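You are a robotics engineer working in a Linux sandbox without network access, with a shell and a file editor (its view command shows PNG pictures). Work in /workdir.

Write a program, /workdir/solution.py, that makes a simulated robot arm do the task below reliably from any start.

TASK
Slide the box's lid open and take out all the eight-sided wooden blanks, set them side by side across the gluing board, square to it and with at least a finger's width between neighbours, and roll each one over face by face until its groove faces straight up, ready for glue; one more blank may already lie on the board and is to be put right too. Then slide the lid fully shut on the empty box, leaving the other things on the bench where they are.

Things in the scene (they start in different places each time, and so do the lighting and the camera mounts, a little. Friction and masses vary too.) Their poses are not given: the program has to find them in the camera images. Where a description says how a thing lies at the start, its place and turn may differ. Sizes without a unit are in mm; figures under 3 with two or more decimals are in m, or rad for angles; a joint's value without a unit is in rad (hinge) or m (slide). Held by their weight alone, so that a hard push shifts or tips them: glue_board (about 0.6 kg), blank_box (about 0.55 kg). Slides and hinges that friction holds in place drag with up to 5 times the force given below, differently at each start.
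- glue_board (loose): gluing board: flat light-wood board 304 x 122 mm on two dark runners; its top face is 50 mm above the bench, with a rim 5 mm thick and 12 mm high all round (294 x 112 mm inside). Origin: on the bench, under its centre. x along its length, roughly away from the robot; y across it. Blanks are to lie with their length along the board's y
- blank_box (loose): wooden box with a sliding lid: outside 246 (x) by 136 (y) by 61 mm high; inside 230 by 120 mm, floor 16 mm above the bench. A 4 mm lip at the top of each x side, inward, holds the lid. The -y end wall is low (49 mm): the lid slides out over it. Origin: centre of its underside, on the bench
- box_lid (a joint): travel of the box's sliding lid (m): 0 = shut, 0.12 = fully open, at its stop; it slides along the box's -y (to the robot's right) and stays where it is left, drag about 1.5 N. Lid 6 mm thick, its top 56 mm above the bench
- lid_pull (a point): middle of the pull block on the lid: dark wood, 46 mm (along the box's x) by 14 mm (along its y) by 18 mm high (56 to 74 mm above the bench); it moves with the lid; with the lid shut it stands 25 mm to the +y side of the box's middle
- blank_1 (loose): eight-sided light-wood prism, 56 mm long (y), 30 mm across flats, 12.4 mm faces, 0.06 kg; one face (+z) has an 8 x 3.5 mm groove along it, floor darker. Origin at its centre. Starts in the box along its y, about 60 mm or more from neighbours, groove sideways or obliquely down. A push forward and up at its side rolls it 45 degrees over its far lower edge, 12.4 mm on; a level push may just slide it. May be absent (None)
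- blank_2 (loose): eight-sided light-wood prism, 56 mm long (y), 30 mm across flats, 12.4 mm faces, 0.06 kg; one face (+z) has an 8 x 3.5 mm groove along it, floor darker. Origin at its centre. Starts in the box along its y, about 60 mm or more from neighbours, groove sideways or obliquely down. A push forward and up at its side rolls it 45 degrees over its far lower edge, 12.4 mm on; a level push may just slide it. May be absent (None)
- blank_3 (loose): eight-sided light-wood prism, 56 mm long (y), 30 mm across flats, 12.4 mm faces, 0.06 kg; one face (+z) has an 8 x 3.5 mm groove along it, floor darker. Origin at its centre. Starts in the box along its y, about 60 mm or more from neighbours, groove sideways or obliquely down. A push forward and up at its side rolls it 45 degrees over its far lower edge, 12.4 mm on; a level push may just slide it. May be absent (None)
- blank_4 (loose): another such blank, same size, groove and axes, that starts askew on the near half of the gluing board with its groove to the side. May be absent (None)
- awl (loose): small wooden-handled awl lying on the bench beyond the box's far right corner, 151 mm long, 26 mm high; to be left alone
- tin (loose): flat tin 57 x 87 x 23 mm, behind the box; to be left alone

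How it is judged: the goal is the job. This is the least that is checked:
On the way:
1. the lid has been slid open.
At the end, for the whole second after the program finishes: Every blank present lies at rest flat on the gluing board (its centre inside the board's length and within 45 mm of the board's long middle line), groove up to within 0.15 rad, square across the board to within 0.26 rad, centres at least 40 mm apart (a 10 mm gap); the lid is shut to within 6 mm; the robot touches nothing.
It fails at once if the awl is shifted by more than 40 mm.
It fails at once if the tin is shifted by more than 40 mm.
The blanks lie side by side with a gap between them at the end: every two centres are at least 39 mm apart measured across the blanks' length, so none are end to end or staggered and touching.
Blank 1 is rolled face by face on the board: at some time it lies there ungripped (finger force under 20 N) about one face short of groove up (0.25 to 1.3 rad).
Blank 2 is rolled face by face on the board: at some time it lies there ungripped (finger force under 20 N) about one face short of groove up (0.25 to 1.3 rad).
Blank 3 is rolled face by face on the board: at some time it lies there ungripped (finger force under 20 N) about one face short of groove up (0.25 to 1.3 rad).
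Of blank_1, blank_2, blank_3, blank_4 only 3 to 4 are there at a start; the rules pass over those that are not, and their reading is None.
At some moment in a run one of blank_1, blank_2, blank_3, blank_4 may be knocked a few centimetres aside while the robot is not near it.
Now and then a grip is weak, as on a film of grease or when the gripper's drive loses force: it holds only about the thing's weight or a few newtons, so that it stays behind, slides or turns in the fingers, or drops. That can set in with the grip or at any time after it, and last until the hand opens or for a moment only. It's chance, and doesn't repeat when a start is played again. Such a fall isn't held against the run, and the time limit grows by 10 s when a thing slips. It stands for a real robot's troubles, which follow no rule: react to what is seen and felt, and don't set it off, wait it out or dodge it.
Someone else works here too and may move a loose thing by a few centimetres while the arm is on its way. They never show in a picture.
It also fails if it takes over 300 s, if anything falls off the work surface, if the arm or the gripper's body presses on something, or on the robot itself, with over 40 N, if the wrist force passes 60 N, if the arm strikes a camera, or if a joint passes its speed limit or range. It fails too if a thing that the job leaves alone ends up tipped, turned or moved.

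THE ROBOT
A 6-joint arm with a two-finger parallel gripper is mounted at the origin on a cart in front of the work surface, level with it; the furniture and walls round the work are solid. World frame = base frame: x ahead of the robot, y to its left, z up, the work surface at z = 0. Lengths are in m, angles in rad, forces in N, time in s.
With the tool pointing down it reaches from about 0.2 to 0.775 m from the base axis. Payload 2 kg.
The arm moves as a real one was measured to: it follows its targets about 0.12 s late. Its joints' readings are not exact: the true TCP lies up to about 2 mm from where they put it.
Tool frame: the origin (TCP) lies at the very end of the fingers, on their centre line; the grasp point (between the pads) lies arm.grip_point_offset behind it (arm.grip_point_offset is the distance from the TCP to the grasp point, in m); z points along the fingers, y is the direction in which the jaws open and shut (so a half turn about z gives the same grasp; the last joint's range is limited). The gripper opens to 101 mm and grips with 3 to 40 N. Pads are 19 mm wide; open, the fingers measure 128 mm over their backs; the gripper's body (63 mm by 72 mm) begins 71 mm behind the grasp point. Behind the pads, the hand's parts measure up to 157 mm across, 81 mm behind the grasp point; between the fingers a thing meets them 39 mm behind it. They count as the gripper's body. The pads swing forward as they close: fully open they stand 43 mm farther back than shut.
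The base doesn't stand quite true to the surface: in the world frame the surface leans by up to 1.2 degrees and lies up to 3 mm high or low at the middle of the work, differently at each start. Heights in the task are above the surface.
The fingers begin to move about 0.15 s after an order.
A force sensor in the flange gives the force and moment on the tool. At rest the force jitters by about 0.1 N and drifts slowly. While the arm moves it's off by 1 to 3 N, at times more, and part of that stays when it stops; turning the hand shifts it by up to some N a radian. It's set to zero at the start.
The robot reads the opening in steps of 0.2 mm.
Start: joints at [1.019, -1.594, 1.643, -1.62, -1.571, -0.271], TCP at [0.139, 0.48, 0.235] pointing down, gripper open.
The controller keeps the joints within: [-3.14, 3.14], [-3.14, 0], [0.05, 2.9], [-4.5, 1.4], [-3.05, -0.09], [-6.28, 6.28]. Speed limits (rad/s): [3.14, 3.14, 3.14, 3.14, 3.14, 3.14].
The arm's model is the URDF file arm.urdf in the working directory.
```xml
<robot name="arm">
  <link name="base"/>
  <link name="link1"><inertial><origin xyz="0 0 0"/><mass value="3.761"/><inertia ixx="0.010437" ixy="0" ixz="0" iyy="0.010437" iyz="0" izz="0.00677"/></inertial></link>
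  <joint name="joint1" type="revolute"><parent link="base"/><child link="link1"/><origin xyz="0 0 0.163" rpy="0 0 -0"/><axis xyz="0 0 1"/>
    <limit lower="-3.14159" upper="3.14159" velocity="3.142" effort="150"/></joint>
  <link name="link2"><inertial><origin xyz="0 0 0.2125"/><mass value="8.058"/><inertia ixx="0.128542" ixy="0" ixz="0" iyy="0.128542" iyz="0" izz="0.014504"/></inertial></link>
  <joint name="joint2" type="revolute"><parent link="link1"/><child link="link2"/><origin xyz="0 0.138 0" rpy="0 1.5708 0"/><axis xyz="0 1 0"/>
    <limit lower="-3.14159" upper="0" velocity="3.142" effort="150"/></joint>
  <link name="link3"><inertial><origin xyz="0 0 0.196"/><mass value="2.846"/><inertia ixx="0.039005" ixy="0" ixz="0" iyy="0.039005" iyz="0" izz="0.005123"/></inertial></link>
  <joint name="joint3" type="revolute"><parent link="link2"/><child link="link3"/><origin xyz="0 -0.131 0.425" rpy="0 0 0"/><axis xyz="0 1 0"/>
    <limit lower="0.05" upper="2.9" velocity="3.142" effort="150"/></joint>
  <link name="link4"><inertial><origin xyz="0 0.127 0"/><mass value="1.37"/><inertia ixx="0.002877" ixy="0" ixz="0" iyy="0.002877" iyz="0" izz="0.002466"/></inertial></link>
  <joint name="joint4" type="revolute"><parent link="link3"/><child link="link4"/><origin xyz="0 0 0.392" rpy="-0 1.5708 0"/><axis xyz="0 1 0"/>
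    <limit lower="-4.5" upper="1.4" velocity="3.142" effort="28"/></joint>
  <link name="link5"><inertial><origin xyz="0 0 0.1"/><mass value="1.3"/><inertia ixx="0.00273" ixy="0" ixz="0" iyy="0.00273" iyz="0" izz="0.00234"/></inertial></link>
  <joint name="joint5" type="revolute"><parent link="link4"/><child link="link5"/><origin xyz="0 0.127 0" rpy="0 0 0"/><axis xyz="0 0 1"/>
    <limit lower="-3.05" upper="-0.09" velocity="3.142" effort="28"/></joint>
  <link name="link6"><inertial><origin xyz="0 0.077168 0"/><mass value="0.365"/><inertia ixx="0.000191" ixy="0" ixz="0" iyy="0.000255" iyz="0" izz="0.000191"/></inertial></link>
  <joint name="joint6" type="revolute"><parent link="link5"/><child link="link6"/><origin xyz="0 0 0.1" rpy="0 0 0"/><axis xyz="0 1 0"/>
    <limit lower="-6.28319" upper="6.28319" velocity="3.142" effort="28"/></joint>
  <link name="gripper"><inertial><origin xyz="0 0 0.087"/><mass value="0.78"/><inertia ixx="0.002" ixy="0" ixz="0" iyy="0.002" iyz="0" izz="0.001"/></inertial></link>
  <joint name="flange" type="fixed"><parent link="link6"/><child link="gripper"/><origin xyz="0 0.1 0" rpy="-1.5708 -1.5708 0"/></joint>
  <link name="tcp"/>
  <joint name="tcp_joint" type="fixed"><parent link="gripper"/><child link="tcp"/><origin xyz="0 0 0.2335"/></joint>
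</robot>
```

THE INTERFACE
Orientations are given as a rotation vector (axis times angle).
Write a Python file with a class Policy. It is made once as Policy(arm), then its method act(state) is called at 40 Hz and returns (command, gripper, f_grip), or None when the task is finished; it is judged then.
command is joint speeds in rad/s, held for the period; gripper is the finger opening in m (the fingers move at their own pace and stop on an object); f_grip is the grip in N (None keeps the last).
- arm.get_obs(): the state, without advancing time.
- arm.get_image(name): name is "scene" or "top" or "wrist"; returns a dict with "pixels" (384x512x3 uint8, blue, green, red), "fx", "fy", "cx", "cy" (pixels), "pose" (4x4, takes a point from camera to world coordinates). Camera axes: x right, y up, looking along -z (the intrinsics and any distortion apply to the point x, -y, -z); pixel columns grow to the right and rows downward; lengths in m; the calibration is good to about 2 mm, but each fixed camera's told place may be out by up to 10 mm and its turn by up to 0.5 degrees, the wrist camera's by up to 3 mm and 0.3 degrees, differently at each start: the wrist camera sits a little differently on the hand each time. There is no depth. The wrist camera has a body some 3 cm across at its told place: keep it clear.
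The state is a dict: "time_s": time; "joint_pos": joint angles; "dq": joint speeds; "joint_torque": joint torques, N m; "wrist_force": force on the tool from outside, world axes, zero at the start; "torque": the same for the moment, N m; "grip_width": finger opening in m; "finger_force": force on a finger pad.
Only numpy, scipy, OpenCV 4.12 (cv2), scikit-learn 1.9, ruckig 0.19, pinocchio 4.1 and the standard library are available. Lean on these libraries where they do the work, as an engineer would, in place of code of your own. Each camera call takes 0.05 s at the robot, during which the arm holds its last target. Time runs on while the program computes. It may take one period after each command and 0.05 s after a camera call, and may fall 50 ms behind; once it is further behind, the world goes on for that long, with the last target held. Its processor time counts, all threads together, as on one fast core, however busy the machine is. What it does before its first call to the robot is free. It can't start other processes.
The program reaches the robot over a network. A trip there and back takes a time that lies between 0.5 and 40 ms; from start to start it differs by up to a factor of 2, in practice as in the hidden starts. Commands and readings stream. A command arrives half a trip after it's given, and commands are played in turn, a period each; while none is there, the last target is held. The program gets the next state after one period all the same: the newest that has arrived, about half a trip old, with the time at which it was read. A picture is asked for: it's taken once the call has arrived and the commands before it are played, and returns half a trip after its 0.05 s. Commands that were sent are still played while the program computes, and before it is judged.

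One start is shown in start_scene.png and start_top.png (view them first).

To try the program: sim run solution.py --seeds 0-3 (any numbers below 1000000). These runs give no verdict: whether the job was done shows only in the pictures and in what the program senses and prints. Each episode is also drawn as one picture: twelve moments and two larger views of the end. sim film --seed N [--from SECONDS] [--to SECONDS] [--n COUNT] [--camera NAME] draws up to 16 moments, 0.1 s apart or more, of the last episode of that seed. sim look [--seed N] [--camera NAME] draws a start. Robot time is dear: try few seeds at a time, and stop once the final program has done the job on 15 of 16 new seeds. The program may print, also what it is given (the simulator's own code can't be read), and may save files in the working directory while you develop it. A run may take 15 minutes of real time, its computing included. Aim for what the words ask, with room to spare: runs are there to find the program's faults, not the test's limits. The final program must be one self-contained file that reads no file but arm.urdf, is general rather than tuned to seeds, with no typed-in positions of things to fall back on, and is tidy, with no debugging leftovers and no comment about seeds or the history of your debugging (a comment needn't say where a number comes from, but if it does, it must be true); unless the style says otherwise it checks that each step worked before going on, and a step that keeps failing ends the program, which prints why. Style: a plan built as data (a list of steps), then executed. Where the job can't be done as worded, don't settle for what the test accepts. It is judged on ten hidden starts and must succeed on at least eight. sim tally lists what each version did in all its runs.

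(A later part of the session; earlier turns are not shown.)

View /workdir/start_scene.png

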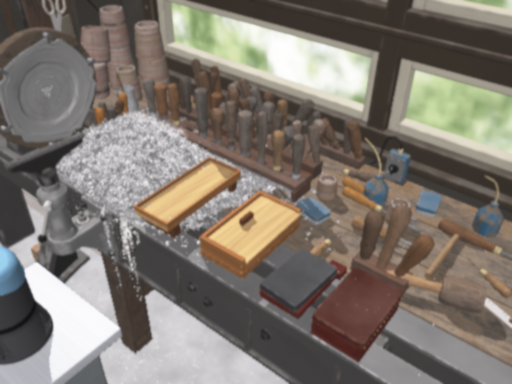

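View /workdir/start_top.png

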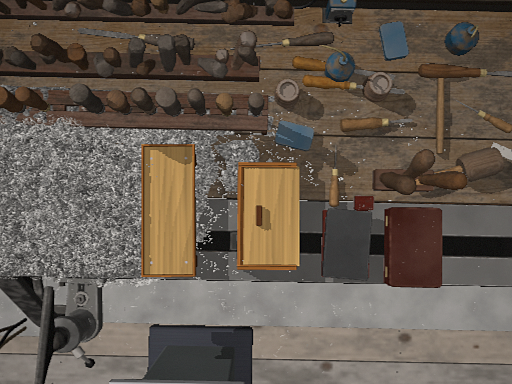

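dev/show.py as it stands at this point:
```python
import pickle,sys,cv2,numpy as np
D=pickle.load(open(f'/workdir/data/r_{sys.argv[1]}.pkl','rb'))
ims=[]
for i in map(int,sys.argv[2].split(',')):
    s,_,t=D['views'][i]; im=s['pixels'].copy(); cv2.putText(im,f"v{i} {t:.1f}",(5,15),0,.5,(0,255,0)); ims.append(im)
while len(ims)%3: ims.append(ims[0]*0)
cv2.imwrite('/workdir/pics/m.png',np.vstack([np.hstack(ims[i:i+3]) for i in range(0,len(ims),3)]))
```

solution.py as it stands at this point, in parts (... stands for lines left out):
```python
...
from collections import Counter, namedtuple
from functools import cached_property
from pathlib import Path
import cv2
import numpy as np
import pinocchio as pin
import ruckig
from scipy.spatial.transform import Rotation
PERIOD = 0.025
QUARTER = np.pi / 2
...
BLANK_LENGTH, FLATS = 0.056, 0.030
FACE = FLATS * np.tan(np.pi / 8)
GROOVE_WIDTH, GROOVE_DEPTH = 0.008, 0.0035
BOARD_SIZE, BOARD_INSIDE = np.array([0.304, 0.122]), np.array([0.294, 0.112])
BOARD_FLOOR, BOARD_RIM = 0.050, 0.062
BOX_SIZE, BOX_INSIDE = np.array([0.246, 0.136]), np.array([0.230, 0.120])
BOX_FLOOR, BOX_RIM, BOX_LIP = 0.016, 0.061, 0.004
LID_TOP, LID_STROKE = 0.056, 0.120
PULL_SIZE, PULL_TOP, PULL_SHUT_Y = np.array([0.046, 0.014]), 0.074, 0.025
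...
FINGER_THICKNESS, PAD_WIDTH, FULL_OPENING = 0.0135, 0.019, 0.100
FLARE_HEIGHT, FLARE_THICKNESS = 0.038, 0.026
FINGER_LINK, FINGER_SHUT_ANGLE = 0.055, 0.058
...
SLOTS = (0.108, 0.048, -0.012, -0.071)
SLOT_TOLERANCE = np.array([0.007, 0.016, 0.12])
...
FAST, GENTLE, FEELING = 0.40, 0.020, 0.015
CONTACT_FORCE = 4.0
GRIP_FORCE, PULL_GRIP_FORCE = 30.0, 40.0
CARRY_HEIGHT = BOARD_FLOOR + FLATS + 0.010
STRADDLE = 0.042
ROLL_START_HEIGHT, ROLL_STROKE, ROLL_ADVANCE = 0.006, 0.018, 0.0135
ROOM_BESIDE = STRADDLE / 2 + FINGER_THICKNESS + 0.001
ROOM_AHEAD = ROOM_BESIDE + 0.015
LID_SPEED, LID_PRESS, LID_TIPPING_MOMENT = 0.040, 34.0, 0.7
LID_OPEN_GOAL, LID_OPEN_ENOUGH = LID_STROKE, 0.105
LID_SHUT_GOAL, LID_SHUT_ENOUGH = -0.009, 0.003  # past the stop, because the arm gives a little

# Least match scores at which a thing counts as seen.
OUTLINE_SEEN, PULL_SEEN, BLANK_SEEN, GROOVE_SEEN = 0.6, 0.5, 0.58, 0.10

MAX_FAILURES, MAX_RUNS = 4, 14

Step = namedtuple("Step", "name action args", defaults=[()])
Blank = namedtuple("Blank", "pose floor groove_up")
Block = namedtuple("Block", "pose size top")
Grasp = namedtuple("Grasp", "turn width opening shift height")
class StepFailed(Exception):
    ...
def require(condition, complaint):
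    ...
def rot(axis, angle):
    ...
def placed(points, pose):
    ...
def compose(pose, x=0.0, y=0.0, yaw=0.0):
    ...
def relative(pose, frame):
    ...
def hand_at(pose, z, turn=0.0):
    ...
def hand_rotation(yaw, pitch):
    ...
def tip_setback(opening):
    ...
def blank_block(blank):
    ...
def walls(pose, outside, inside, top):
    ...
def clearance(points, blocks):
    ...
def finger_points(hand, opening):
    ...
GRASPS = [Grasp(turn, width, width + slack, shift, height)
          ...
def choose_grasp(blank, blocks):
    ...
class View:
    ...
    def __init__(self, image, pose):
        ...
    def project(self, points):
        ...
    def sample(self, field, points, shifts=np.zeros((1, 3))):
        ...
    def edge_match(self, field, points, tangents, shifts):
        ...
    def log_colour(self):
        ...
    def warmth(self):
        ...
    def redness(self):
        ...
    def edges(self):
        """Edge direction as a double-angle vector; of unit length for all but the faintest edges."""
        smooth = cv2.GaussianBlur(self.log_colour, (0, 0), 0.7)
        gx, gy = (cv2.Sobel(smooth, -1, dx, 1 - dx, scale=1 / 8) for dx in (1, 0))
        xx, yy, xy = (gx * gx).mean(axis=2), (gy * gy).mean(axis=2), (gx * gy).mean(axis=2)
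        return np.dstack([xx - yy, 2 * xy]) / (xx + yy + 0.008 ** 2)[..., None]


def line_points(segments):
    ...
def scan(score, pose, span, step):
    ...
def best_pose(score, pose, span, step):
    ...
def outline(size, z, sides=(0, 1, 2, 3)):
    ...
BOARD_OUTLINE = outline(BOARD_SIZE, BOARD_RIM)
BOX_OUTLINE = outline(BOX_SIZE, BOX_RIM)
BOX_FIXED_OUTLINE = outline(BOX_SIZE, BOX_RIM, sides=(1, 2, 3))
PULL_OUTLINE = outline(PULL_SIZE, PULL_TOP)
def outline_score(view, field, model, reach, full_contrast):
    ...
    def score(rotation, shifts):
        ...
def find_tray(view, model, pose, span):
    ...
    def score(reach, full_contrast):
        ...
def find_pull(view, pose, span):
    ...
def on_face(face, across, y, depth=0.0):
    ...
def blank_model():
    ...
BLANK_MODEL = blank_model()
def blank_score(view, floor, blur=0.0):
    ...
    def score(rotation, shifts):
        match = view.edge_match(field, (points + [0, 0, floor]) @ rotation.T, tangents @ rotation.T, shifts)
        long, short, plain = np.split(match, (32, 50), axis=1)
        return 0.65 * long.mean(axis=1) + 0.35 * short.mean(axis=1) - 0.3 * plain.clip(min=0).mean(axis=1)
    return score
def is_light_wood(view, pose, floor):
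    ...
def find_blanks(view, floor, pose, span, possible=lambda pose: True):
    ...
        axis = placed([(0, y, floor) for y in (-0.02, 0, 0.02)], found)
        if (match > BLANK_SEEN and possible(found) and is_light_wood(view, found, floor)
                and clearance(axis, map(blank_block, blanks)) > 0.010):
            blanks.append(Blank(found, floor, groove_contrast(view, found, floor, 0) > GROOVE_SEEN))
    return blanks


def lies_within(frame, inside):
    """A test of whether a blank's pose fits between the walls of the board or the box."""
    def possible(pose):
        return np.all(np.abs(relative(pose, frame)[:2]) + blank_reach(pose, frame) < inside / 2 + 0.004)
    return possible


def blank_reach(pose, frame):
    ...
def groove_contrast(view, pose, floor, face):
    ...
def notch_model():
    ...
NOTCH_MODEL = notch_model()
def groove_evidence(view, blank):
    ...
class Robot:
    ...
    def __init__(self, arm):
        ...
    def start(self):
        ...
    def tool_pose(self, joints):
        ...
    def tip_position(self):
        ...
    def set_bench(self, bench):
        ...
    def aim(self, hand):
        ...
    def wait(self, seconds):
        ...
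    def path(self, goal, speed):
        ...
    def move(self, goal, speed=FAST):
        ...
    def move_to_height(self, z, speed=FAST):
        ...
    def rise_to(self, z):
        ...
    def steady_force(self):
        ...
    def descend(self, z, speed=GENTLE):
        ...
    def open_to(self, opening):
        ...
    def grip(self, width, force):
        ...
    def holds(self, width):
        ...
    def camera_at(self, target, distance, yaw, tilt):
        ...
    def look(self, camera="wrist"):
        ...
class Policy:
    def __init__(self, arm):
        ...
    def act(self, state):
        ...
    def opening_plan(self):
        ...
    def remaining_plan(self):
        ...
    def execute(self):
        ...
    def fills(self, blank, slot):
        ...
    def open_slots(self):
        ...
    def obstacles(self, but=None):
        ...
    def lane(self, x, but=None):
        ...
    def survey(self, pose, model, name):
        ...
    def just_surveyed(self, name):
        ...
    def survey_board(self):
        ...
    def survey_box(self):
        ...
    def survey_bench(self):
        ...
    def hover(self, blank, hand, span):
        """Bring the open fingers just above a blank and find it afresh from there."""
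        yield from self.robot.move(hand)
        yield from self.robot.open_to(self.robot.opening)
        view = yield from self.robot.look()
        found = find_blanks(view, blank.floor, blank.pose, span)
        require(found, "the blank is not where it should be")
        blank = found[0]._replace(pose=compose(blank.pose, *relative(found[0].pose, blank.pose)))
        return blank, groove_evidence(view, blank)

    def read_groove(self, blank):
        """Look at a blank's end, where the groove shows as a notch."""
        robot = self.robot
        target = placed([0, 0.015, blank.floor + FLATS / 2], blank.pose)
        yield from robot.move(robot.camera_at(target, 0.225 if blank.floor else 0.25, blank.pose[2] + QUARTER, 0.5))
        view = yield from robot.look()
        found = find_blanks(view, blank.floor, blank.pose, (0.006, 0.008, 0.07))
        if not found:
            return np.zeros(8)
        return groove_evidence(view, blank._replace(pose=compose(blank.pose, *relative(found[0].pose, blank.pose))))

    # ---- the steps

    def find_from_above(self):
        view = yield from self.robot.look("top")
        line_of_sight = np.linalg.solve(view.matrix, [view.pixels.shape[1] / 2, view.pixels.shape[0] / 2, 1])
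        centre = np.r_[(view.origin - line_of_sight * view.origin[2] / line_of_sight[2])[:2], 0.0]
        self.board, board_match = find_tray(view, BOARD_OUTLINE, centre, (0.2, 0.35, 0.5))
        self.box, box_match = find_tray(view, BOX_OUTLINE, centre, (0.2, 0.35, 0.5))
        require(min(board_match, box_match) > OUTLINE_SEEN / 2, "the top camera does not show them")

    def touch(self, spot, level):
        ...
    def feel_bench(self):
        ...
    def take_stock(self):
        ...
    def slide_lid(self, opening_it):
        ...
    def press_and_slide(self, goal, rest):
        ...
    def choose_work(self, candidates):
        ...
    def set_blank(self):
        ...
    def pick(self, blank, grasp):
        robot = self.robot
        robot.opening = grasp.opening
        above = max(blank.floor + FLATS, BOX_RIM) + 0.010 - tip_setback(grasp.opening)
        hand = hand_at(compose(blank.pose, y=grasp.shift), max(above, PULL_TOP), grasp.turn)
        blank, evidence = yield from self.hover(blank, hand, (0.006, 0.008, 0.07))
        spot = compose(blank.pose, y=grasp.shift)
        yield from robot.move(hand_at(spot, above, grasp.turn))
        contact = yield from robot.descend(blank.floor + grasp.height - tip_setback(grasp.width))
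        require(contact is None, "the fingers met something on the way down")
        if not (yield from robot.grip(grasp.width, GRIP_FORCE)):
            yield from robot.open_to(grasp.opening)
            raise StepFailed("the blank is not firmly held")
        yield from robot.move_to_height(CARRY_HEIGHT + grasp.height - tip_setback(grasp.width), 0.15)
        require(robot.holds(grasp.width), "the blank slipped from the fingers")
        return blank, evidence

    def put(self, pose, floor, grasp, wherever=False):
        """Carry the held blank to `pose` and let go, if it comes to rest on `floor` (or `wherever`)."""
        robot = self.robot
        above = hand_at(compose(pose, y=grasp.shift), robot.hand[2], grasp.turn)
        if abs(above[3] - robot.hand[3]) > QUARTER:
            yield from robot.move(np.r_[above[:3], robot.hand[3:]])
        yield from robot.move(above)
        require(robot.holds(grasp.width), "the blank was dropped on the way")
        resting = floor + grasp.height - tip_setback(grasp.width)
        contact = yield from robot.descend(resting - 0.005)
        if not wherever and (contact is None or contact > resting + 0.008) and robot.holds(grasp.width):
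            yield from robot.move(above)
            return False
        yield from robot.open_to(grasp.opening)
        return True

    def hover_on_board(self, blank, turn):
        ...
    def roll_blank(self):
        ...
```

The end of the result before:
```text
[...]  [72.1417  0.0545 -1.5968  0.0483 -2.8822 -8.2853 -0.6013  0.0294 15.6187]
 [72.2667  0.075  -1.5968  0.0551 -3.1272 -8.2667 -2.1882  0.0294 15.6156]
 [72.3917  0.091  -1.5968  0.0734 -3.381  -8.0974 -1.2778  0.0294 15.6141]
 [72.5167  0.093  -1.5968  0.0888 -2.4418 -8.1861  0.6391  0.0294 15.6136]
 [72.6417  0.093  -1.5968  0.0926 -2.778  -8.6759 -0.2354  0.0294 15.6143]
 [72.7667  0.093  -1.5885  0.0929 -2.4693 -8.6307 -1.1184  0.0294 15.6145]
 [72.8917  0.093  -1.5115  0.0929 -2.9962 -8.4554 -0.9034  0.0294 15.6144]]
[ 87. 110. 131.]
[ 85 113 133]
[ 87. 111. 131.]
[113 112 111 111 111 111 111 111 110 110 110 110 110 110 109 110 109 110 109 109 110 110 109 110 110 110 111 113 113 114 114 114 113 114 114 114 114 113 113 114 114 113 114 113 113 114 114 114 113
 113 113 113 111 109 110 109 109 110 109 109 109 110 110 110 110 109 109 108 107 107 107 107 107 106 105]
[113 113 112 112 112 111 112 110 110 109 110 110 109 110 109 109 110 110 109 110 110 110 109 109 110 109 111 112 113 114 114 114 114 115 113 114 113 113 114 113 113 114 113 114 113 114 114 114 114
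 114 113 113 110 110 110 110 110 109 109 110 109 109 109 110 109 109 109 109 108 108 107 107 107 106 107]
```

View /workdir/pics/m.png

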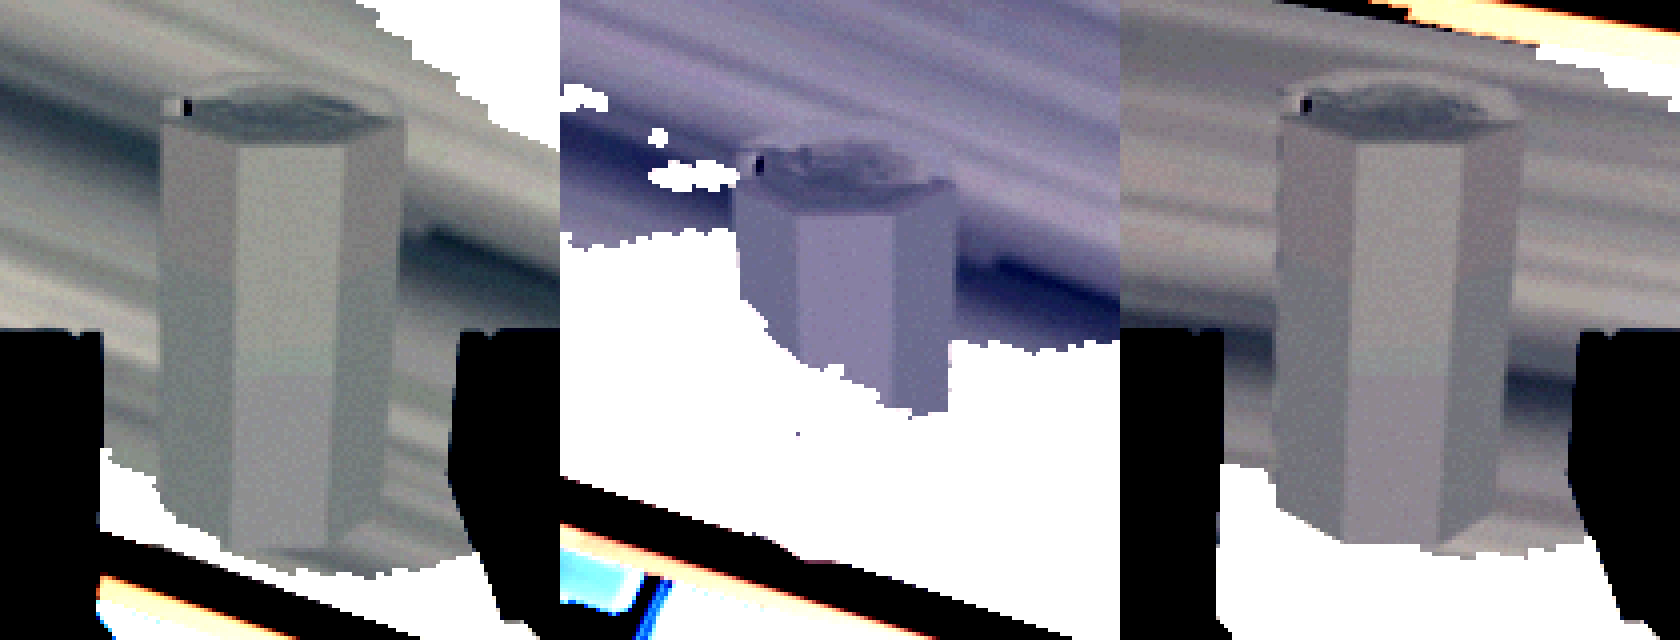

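```bash
cd /workdir; cat > dev/grips.py <<'E'
import pickle,sys,numpy as np
for f in sys.argv[1:]:
    L=np.array(pickle.load(open(f,'rb'))['log']); h=(L[:,13]>1)&(L[:,12]>.02); e=np.flatnonzero(np.diff(h.astype(int)))
    print(f,[(round(L[a,0]),round(np.median(L[a:b,13]),1),round(np.median(L[a:b,12])*1000,1),round(L[a+40:b,11].max(),1)) for a,b in zip(e[::2],e[1::2]) if b-a>50].__repr__().replace('np.float64',''))
E
python3 dev/grips.py data/r_*
cat > dev/tune.py <<'E'
import sys; sys.path.insert(0,'.')
import solution as S
from solution import *; import pickle,glob
def mk(eps,sig):
    def edges(self):
        smooth = cv2.GaussianBlur(self.log_colour, (0, 0), sig)
        gx, gy = (cv2.Sobel(smooth, -1, dx, 1 - dx, scale=1 / 8) for dx in (1, 0))
        xx, yy, xy = (gx * gx).mean(axis=2), (gy * gy).mean(axis=2), (gx * gy).mean(axis=2)
        return np.dstack([xx - yy, 2 * xy]) / (xx + yy + eps ** 2)[..., None]
    p=cached_property(edges); p.__set_name__(View,'edges'); View.edges=p
def blank_score(view, floor, blur=0.0):
    field = cv2.GaussianBlur(view.edges, (0, 0), blur) if blur else view.edges
    points, tangents = BLANK_MODEL
    def score(rotation, shifts):
        match = view.edge_match(field, (points + [0, 0, floor]) @ rotation.T, tangents @ rotation.T, shifts)
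        long, short, plain = np.split(match, (32, 50), axis=1)
        pl=plain.clip(min=0).reshape(-1,3,4).mean(2)
        return WL * long.mean(axis=1) + (1-WL) * short.mean(axis=1) - WP * (pl.sum(1)-pl.max(1))/2
    return score
S.blank_score=blank_score; S.BLANK_SEEN=.3
Ds=[pickle.load(open(f,'rb')) for f in sorted(glob.glob('data/r_*'))]
for eps,sig,WL,WP in [(.008,.7,.65,.3),(.004,.7,.65,.3),(.0025,.7,.65,.3),(.003,.5,.65,.3),(.003,.7,.65,.6),(.003,.7,.5,.6),(.002,.7,.6,.6)]:
    mk(eps,sig); T=[];F=[];TL=[]
    for j,D in enumerate(Ds):
        for idx,floor,pose,span,res in D['blanks']:
            V=View(*D['views'][idx][:2]); big=span[0]>.05
            if big and idx%2: continue
            r=find_blanks(V,floor,pose,span,lies_within(pose,BOARD_SIZE if floor>.03 else BOX_INSIDE)) if big else find_blanks(V,floor,pose,span)[:1]
            for b in r:
                sc=blank_score(V,floor)(rot('z',b.pose[2]),np.array([[*b.pose[:2],0]]))[0]
                real=not big or any(np.linalg.norm(b.pose[:2]-x[0][:2])<.003 for x in res)
                ((T if big else TL) if real else F).append((round(float(sc),2),j,idx))
    print(eps,sig,WL,WP,'\n true',sorted(T)[:4],'local',sorted(TL)[:4],'\n false',sorted(F)[-4:])
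E
python3 dev/tune.py
```

```text
data/r_17918611.pkl [(33, (27.0), (29.0), (17.8)), (54, (36.4), (28.6), (11.5)), (79, (27.0), (29.0), (24.3)), (101, (27.4), (28.6), (15.9)), (116, (27.0), (29.0), (27.8)), (169, (27.0), (29.0), (26.5))]
data/r_18657070.pkl [(35, (26.9), (29.0), (16.9)), (56, (26.9), (29.0), (18.8)), (80, (27.0), (29.0), (22.4)), (106, (27.9), (28.6), (16.2)), (120, (28.0), (29.0), (26.0))]
data/r_18657075.pkl []
data/r_18657095.pkl [(34, (27.0), (29.0), (17.0)), (55, (27.0), (29.0), (20.8)), (83, (21.1), (29.2), (19.1)), (108, (28.3), (29.0), (27.2))]
data/r_18657201.pkl [(34, (27.0), (29.0), (18.9)), (55, (27.0), (29.0), (21.0)), (67, (15.8), (29.4), (2.5)), (86, (27.1), (28.8), (22.1)), (110, (27.7), (29.0), (26.0)), (135, (28.3), (29.0), (29.1))]
0.008 0.7 0.65 0.3 
 true [(0.71, 4, 44), (0.74, 4, 48), (0.79, 2, 14), (0.79, 4, 44)] local [(0.51, 2, 9), (0.51, 2, 13), (0.56, 2, 17), (0.58, 2, 21)] 
 false [(0.51, 0, 56), (0.51, 0, 62), (0.52, 3, 20), (0.55, 0, 22)]
0.004 0.7 0.65 0.3 
 true [(0.76, 4, 48), (0.77, 4, 44), (0.82, 1, 12), (0.83, 0, 52)] local [(0.68, 2, 9), (0.69, 2, 13), (0.71, 2, 17), (0.74, 2, 21)] 
 false [(0.56, 0, 56), (0.56, 0, 58), (0.56, 3, 20), (0.58, 0, 22)]
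0.0025 0.7 0.65 0.3 
 true [(0.77, 4, 48), (0.8, 4, 44), (0.81, 1, 12), (0.83, 1, 32)] local [(0.75, 2, 9), (0.76, 2, 13), (0.76, 4, 10), (0.77, 2, 17)] 
 false [(0.57, 0, 58), (0.57, 0, 62), (0.57, 3, 20), (0.59, 0, 22)]
0.003 0.5 0.65 0.3 
 true [(0.78, 4, 44), (0.79, 4, 48), (0.83, 4, 48), (0.84, 0, 56)] local [(0.72, 2, 9), (0.73, 2, 13), (0.75, 2, 17), (0.75, 4, 10)] 
 false [(0.55, 0, 58), (0.55, 0, 62), (0.55, 4, 44), (0.59, 0, 22)]
0.003 0.7 0.65 0.6 
 true [(0.74, 4, 48), (0.77, 1, 12), (0.78, 3, 20), (0.78, 4, 44)] local [(0.72, 2, 9), (0.74, 2, 13), (0.74, 2, 17), (0.76, 4, 10)] 
 false [(0.56, 3, 36), (0.56, 3, 40), (0.57, 3, 20), (0.59, 0, 22)]
0.003 0.7 0.5 0.6 
 true [(0.71, 1, 12), (0.71, 4, 48), (0.74, 4, 44), (0.75, 1, 32)] local [(0.71, 4, 10), (0.72, 0, 30), (0.72, 2, 9), (0.73, 2, 13)] 
 false [(0.57, 3, 36), (0.57, 3, 40), (0.58, 3, 20), (0.59, 0, 22)]
0.002 0.7 0.6 0.6 
 true [(0.73, 4, 48), (0.74, 1, 12), (0.76, 3, 20), (0.78, 1, 32)] local [(0.74, 4, 10), (0.76, 2, 9), (0.77, 0, 30), (0.77, 2, 13)] 
 false [(0.57, 3, 36), (0.57, 3, 40), (0.58, 3, 20), (0.59, 0, 22)]
```

```bash
cd /workdir; python3 - <<'E'
s=open('solution.py').read()
def rep(a,b):
    global s
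    assert s.count(a)==1,(a,s.count(a)); s=s.replace(a,b)
rep("0.008 ** 2","0.0025 ** 2")
rep('''        return 0.65 * long.mean(axis=1) + 0.35 * short.mean(axis=1) - 0.3 * plain.clip(min=0).mean(axis=1)
''','''        streaks = plain.clip(min=0).reshape(len(shifts), 3, -1).mean(axis=2)
        stray = (streaks.sum(axis=1) - streaks.max(axis=1)) / 2  # one face may bear the groove
        return 0.7 * long.mean(axis=1) + 0.3 * short.mean(axis=1) - 0.4 * stray
''')
rep("0.6, 0.5, 0.58, 0.10","0.6, 0.5, 0.66, 0.08")
open('solution.py','w').write(s)
E
cat > dev/false.py <<'E'
import sys; sys.path.insert(0,'.')
import solution as S
from solution import *; import pickle,glob
S.BLANK_SEEN=.45; A=[]
for f in sys.argv[1:]:
    D=pickle.load(open(f,'rb'))
    for idx,floor,pose,span,res in D['blanks']:
        if span[0]<.05 or floor==0: continue
        V=View(*D['views'][idx][:2])
        for b in find_blanks(V,floor,pose,span,lies_within(pose,BOARD_SIZE if floor>.03 else BOX_INSIDE)):
            sh=np.array([[*b.pose[:2],0]]); R=rot('z',b.pose[2]); sc=blank_score(V,floor)(R,sh)[0]
            real=any(np.linalg.norm(b.pose[:2]-x[0][:2])<.003 for x in res)
            m=V.edge_match(V.edges,(BLANK_MODEL[0]+[0,0,floor])@R.T,BLANK_MODEL[1]@R.T,sh)[0]
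            P=V.project(placed(BLANK_MODEL[0]+[0,0,floor],b.pose)); c=P.mean(0)
            im=cv2.resize(cv2.getRectSubPix(D['views'][idx][0]['pixels'],(110,110),tuple(map(float,c))),None,fx=2.5,fy=2.5)
            for p in (P-c+55)*2.5: cv2.circle(im,tuple(p.astype(int)),1,(255,0,0),-1)
            cv2.putText(im,f"{sc:.2f} {f[-9:-4]} v{idx}",(3,15),0,.5,(0,0,255))
            A.append((real,sc,im,np.round(m[:32].reshape(4,8).mean(1),1),np.round(m[32:50].reshape(3,2,3).mean((0,2)),1)))
F=sorted([a for a in A if not a[0]],key=lambda a:-a[1])[:12]; T=sorted([a for a in A if a[0]],key=lambda a:a[1])[:6]
for a in F+T: print(a[0],round(float(a[1]),2),a[3],a[4])
I=[a[2] for a in F+T]
while len(I)%6: I.append(I[0]*0)
cv2.imwrite('pics/m.png',np.vstack([np.hstack(I[i:i+6]) for i in range(0,len(I),6)]))
E
python3 dev/false.py data/r_*
```

View /workdir/pics/m.png

```text
False 0.58 [ 0.9  1.   0.9 -0.5] [0.3 0.9]
False 0.57 [ 0.9  1.   0.9 -0.5] [0.1 0.9]
False 0.57 [ 0.8  0.9  0.8 -0.3] [0.6 0.6]
False 0.57 [ 0.9  1.   1.  -0.5] [0.2 0.9]
False 0.57 [ 0.9  1.   1.  -0.5] [0.2 0.9]
False 0.57 [ 0.9  0.9  0.9 -0.5] [0.3 0.9]
False 0.57 [ 0.8  0.9  0.8 -0.3] [0.7 0.6]
False 0.57 [ 0.9  0.9  0.9 -0.5] [0.3 0.9]
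False 0.56 [ 0.9  1.   0.9 -0.5] [0.1 0.9]
False 0.56 [ 0.9  0.9  0.9 -0.5] [0.3 0.9]
False 0.56 [ 0.9  1.   0.9 -0.5] [0.1 0.9]
False 0.56 [ 0.9  1.   0.9 -0.5] [0.1 0.9]
True 0.76 [1. 1. 1. 1.] [0.6 0.8]
True 0.77 [0.8 1.  0.9 0.9] [0.8 0.5]
True 0.78 [0.6 1.  0.8 1. ] [0.5 0.8]
True 0.8 [1. 1. 1. 1.] [0.8 0.6]
True 0.8 [0.8 1.  0.9 0.9] [0.8 0.4]
True 0.81 [1. 1. 1. 1.] [0.8 0.4]
```

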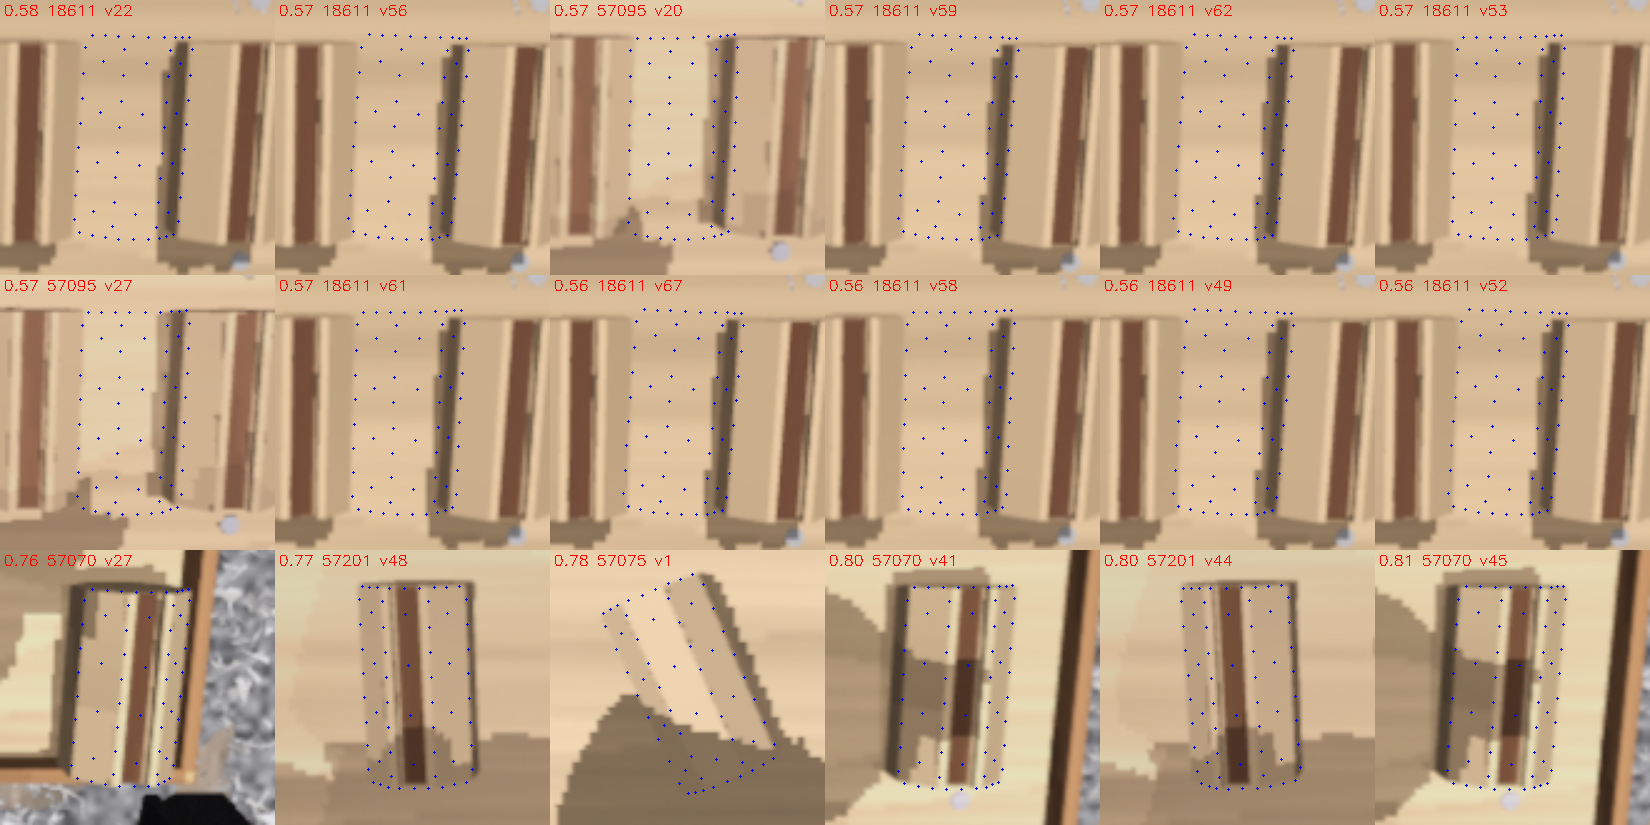

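```bash
cd /workdir; python3 - <<'E'
s=open('solution.py').read()
def rep(a,b):
    global s
    assert s.count(a)==1,(a,s.count(a)); s=s.replace(a,b)
a=s.index("        long, short, plain = np.split(match"); b=s.index("    return score\n\n\ndef is_light")
s=s[:a]+'''        long, short, plain = np.split(match, (32, 50), axis=1)
        long = long.reshape(len(shifts), 4, -1).mean(axis=2)
        marks = np.abs(plain).reshape(len(shifts), 3, -1).mean(axis=2)
        stray = (marks.sum(axis=1) - marks.max(axis=1)) / 2  # one face may bear the groove
        return 0.5 * long.mean(axis=1) + 0.2 * long.min(axis=1) + 0.3 * short.mean(axis=1) - 0.3 * stray
'''+s[b:]
rep('''    def read_groove(self, blank):
        """Look at a blank's end, where the groove shows as a notch."""
        robot = self.robot
        target = placed([0, 0.015, blank.floor + FLATS / 2], blank.pose)
        yield from robot.move(robot.camera_at(target, 0.225 if blank.floor else 0.25, blank.pose[2] + QUARTER, 0.5))
        view = yield from robot.look()
        found = find_blanks(view, blank.floor, blank.pose, (0.006, 0.008, 0.07))
        if not found:
            return np.zeros(8)
        return groove_evidence(view, blank._replace(pose=compose(blank.pose, *relative(found[0].pose, blank.pose))))
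''','''    def read_groove(self, blank):
        """Look for the groove's notch in one end of a blank, and if in doubt in the other."""
        robot = self.robot
        evidence = np.zeros(8)
        for end in (1, -1):
            target = placed([0, end * 0.015, max(blank.floor, BOX_FLOOR) + FLATS / 2], blank.pose)
            yield from robot.move(robot.camera_at(target, 0.23, blank.pose[2] + end * QUARTER, 0.5))
            view = yield from robot.look()
            seen = find_again(view, blank, NEARBY)
            if seen:
                evidence += groove_evidence(view, seen)
            runner_up, best = np.sort(evidence)[-2:]
            if best - runner_up > NOTCH_CLEAR:
                break
        return evidence
''')
rep('''        found = find_blanks(view, blank.floor, blank.pose, span)
        require(found, "the blank is not where it should be")
        blank = found[0]._replace(pose=compose(blank.pose, *relative(found[0].pose, blank.pose)))
''','''        blank = find_again(view, blank, span)
        require(blank, "the blank is not where it should be")
''')
rep("hand, (0.006, 0.008, 0.07))","hand, NEARBY)")
rep('''def lies_within(''','''def find_again(view, blank, span):
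    """The blank as this view shows it, with its axes kept; None if it is not within `span`."""
    found = find_blanks(view, blank.floor, blank.pose, span)
    if not found:
        return None
    return found[0]._replace(pose=compose(blank.pose, *relative(found[0].pose, blank.pose)))


def lies_within(''')
rep("0.6, 0.5, 0.66, 0.08\n","0.6, 0.5, 0.55, 0.08\nNOTCH_CLEAR = 0.4\nNEARBY = (0.006, 0.008, 0.07)\n")
rep("if not wherever and (contact is None or contact > resting + 0.008) and robot.holds(grasp.width):","if not wherever and contact is not None and contact > resting + 0.008 and robot.holds(grasp.width):")
rep("contact = yield from robot.descend(resting - 0.005)","contact = yield from robot.descend(resting - 0.003)")
open('solution.py','w').write(s)
E
sed -i 's/S.BLANK_SEEN=.45/S.BLANK_SEEN=.3/' dev/false.py; python3 dev/false.py data/r_*
cat > dev/groove.py <<'E'
import sys; sys.path.insert(0,'.')
import solution as S
from solution import *; import pickle,glob
np.set_printoptions(precision=1,suppress=True,linewidth=200)
def dataset():
    out=[]
    for f in sorted(glob.glob('data/r_*')):
        D=pickle.load(open(f,'rb')); L=np.array(D['log']); ses={}
        for idx,b,e,cur in D['ev']: ses.setdefault(cur,[]).append((idx,Blank(*b),e))
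        for cur,E in ses.items():
            t=[D['views'][e[0]][2] for e in E]; held=L[(L[:,13]>5)&(L[:,0]>t[0])&(L[:,0]<t[-1]),0]
            if '18657075' in f: tr=[2]*len(E)
            elif len(held) and E[-1][1].groove_up:
                n=sum(x>held[0] for x in t); m=len(E)-n
                if n<2: continue
                turned=D['views'][E[m][0]][1][1,3]<E[m][1].pose[1]
                tr=[(-(n-1))%8 if turned else n-1]*m+list(range(n-1,-1,-1))
            else: continue
            out+=[(f,idx,View(*D['views'][idx][:2]),b,k) for (idx,b,e),k in zip(E,tr)]
    return out
if __name__=='__main__':
    M=[];SC=[]
    for f,idx,V,b,k in dataset():
        S.BLANK_SEEN=.1; b=find_again(V,b,(.002,.002,.0)); SC.append((round(float(blank_score(V,b.floor)(rot('z',b.pose[2]),np.array([[*b.pose[:2],0]]))[0]),2),f[-9:-4],idx))
        e=groove_evidence(V,b); m=e[k]-np.delete(e,k).max()
        if k>1 or m<.5: M.append(m)
        if m<.35: print(f,idx,b.floor,'true',k,e,round(m,2))
    print(len(M),np.percentile(M,[0,5,10,25,50])*10); print(sorted(SC)[:6])
E
python3 dev/groove.py
```

```text
False 0.55 [0.7 0.9 0.9 0.7] [-0.4  0.8]
False 0.54 [0.9 0.9 1.  0.9] [ 0.4 -0.5]
False 0.54 [0.9 0.9 1.  0.9] [ 0.4 -0.5]
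False 0.54 [1.  0.9 0.9 1. ] [ 0.4 -0.6]
False 0.54 [0.7 0.9 0.7 0.7] [-0.4  0.7]
False 0.53 [0.8 0.9 0.9 0.9] [ 0.6 -0.1]
False 0.52 [0.9 0.9 1.  0.7] [ 0.3 -0.5]
False 0.52 [0.6 1.  0.8 1. ] [-0.5  0.5]
False 0.52 [0.7 0.8 0.7 0.8] [-0.3  0.5]
False 0.52 [0.9 0.8 0.7 0.9] [-0.4  0.6]
False 0.51 [0.9 0.9 0.9 0.7] [ 0.5 -0.1]
False 0.51 [0.8 0.9 0.7 0.9] [-0.4  0.7]
True 0.73 [0.8 1.  0.9 0.8] [0.8 0.6]
True 0.74 [0.6 1.  0.8 1. ] [0.5 0.8]
True 0.74 [0.8 0.9 0.9 0.9] [0.8 0.5]
True 0.75 [1. 1. 1. 1.] [0.6 0.8]
True 0.75 [1. 1. 1. 1.] [0.8 0.6]
True 0.75 [1. 1. 1. 1.] [0.8 0.6]
data/r_18657070.pkl 21 0.016 true 5 [-2.  -2.   0.   0.1 -0.   0.4 -0.3 -2. ] 0.32
data/r_18657070.pkl 22 0.016 true 5 [-2.  -2.   0.4  0.1 -0.1  0.6 -0.2 -2. ] 0.2
data/r_18657070.pkl 24 0.05 true 2 [-2.  -2.   0.5  0.2 -0.3 -0.  -0.7 -2. ] 0.29
data/r_18657070.pkl 36 0.05 true 3 [-2.  -2.  -0.2  0.7  0.6  0.2 -0.1 -2. ] 0.17
data/r_18657075.pkl 8 0.05 true 2 [-2.  -2.   0.1  0.1 -0.2 -0.  -0.  -2. ] 0.03
data/r_18657075.pkl 12 0.05 true 2 [-2. -2.  0.  0. -0. -0. -0. -2.] 0.0
data/r_18657095.pkl 8 0.05 true 2 [-2.  -2.   0.3 -0.   0.   0.1 -0.5 -2. ] 0.21
data/r_18657095.pkl 15 0.016 true 5 [-2.  -2.   0.   0.4  0.5  0.2 -0.  -2. ] -0.31
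data/r_18657095.pkl 30 0.016 true 3 [-2.  -2.  -0.   0.5  0.4  0.4 -0.5 -2. ] 0.09
60 [-3.1  0.8  2.1  4.3  6.3]
[(0.74, '57070', 25), (0.74, '57201', 10), (0.74, '57201', 25), (0.75, '57201', 26), (0.75, '57201', 33), (0.75, '57201', 41)]
```

View /workdir/pics/m.png

```bash
cd /workdir; cat > dev/ends.py <<'E'
import sys; sys.path.insert(0,'dev')
from groove import *
I=[]
for f,idx,V,b,k in dataset():
    if k<2: continue
    e=groove_evidence(V,b); m=e[k]-np.delete(e,k).max()
    s=np.sign((V.origin[:2]-b.pose[:2])@rot('z',b.pose[2])[:2,1])
    x,z=np.meshgrid(np.arange(-22,22,.2)/1000,np.arange(37,-7,-.2)/1000)
    o=cv2.remap(V.pixels,V.project(placed(np.dstack([x,0*x+s*.028,z+b.floor]),b.pose)).astype(np.float32),None,cv2.INTER_CUBIC)
    c=np.median(o[70:150,70:150],axis=(0,1)); o=np.clip(128+np.log((o+10).clip(1)/(c+10))*500,0,255).astype(np.uint8)
    cv2.putText(o,f"{f[-9:-4]} v{idx} k{k} {m:.2f}",(3,15),0,.5,(0,0,255)); I.append((m,o))
I=[o for m,o in sorted(I,key=lambda a:a[0])][:24]
cv2.imwrite('pics/e.png',np.vstack([np.hstack(I[i:i+8]) for i in range(0,24,8)]))
E
python3 dev/ends.py
```

View /workdir/pics/e.png

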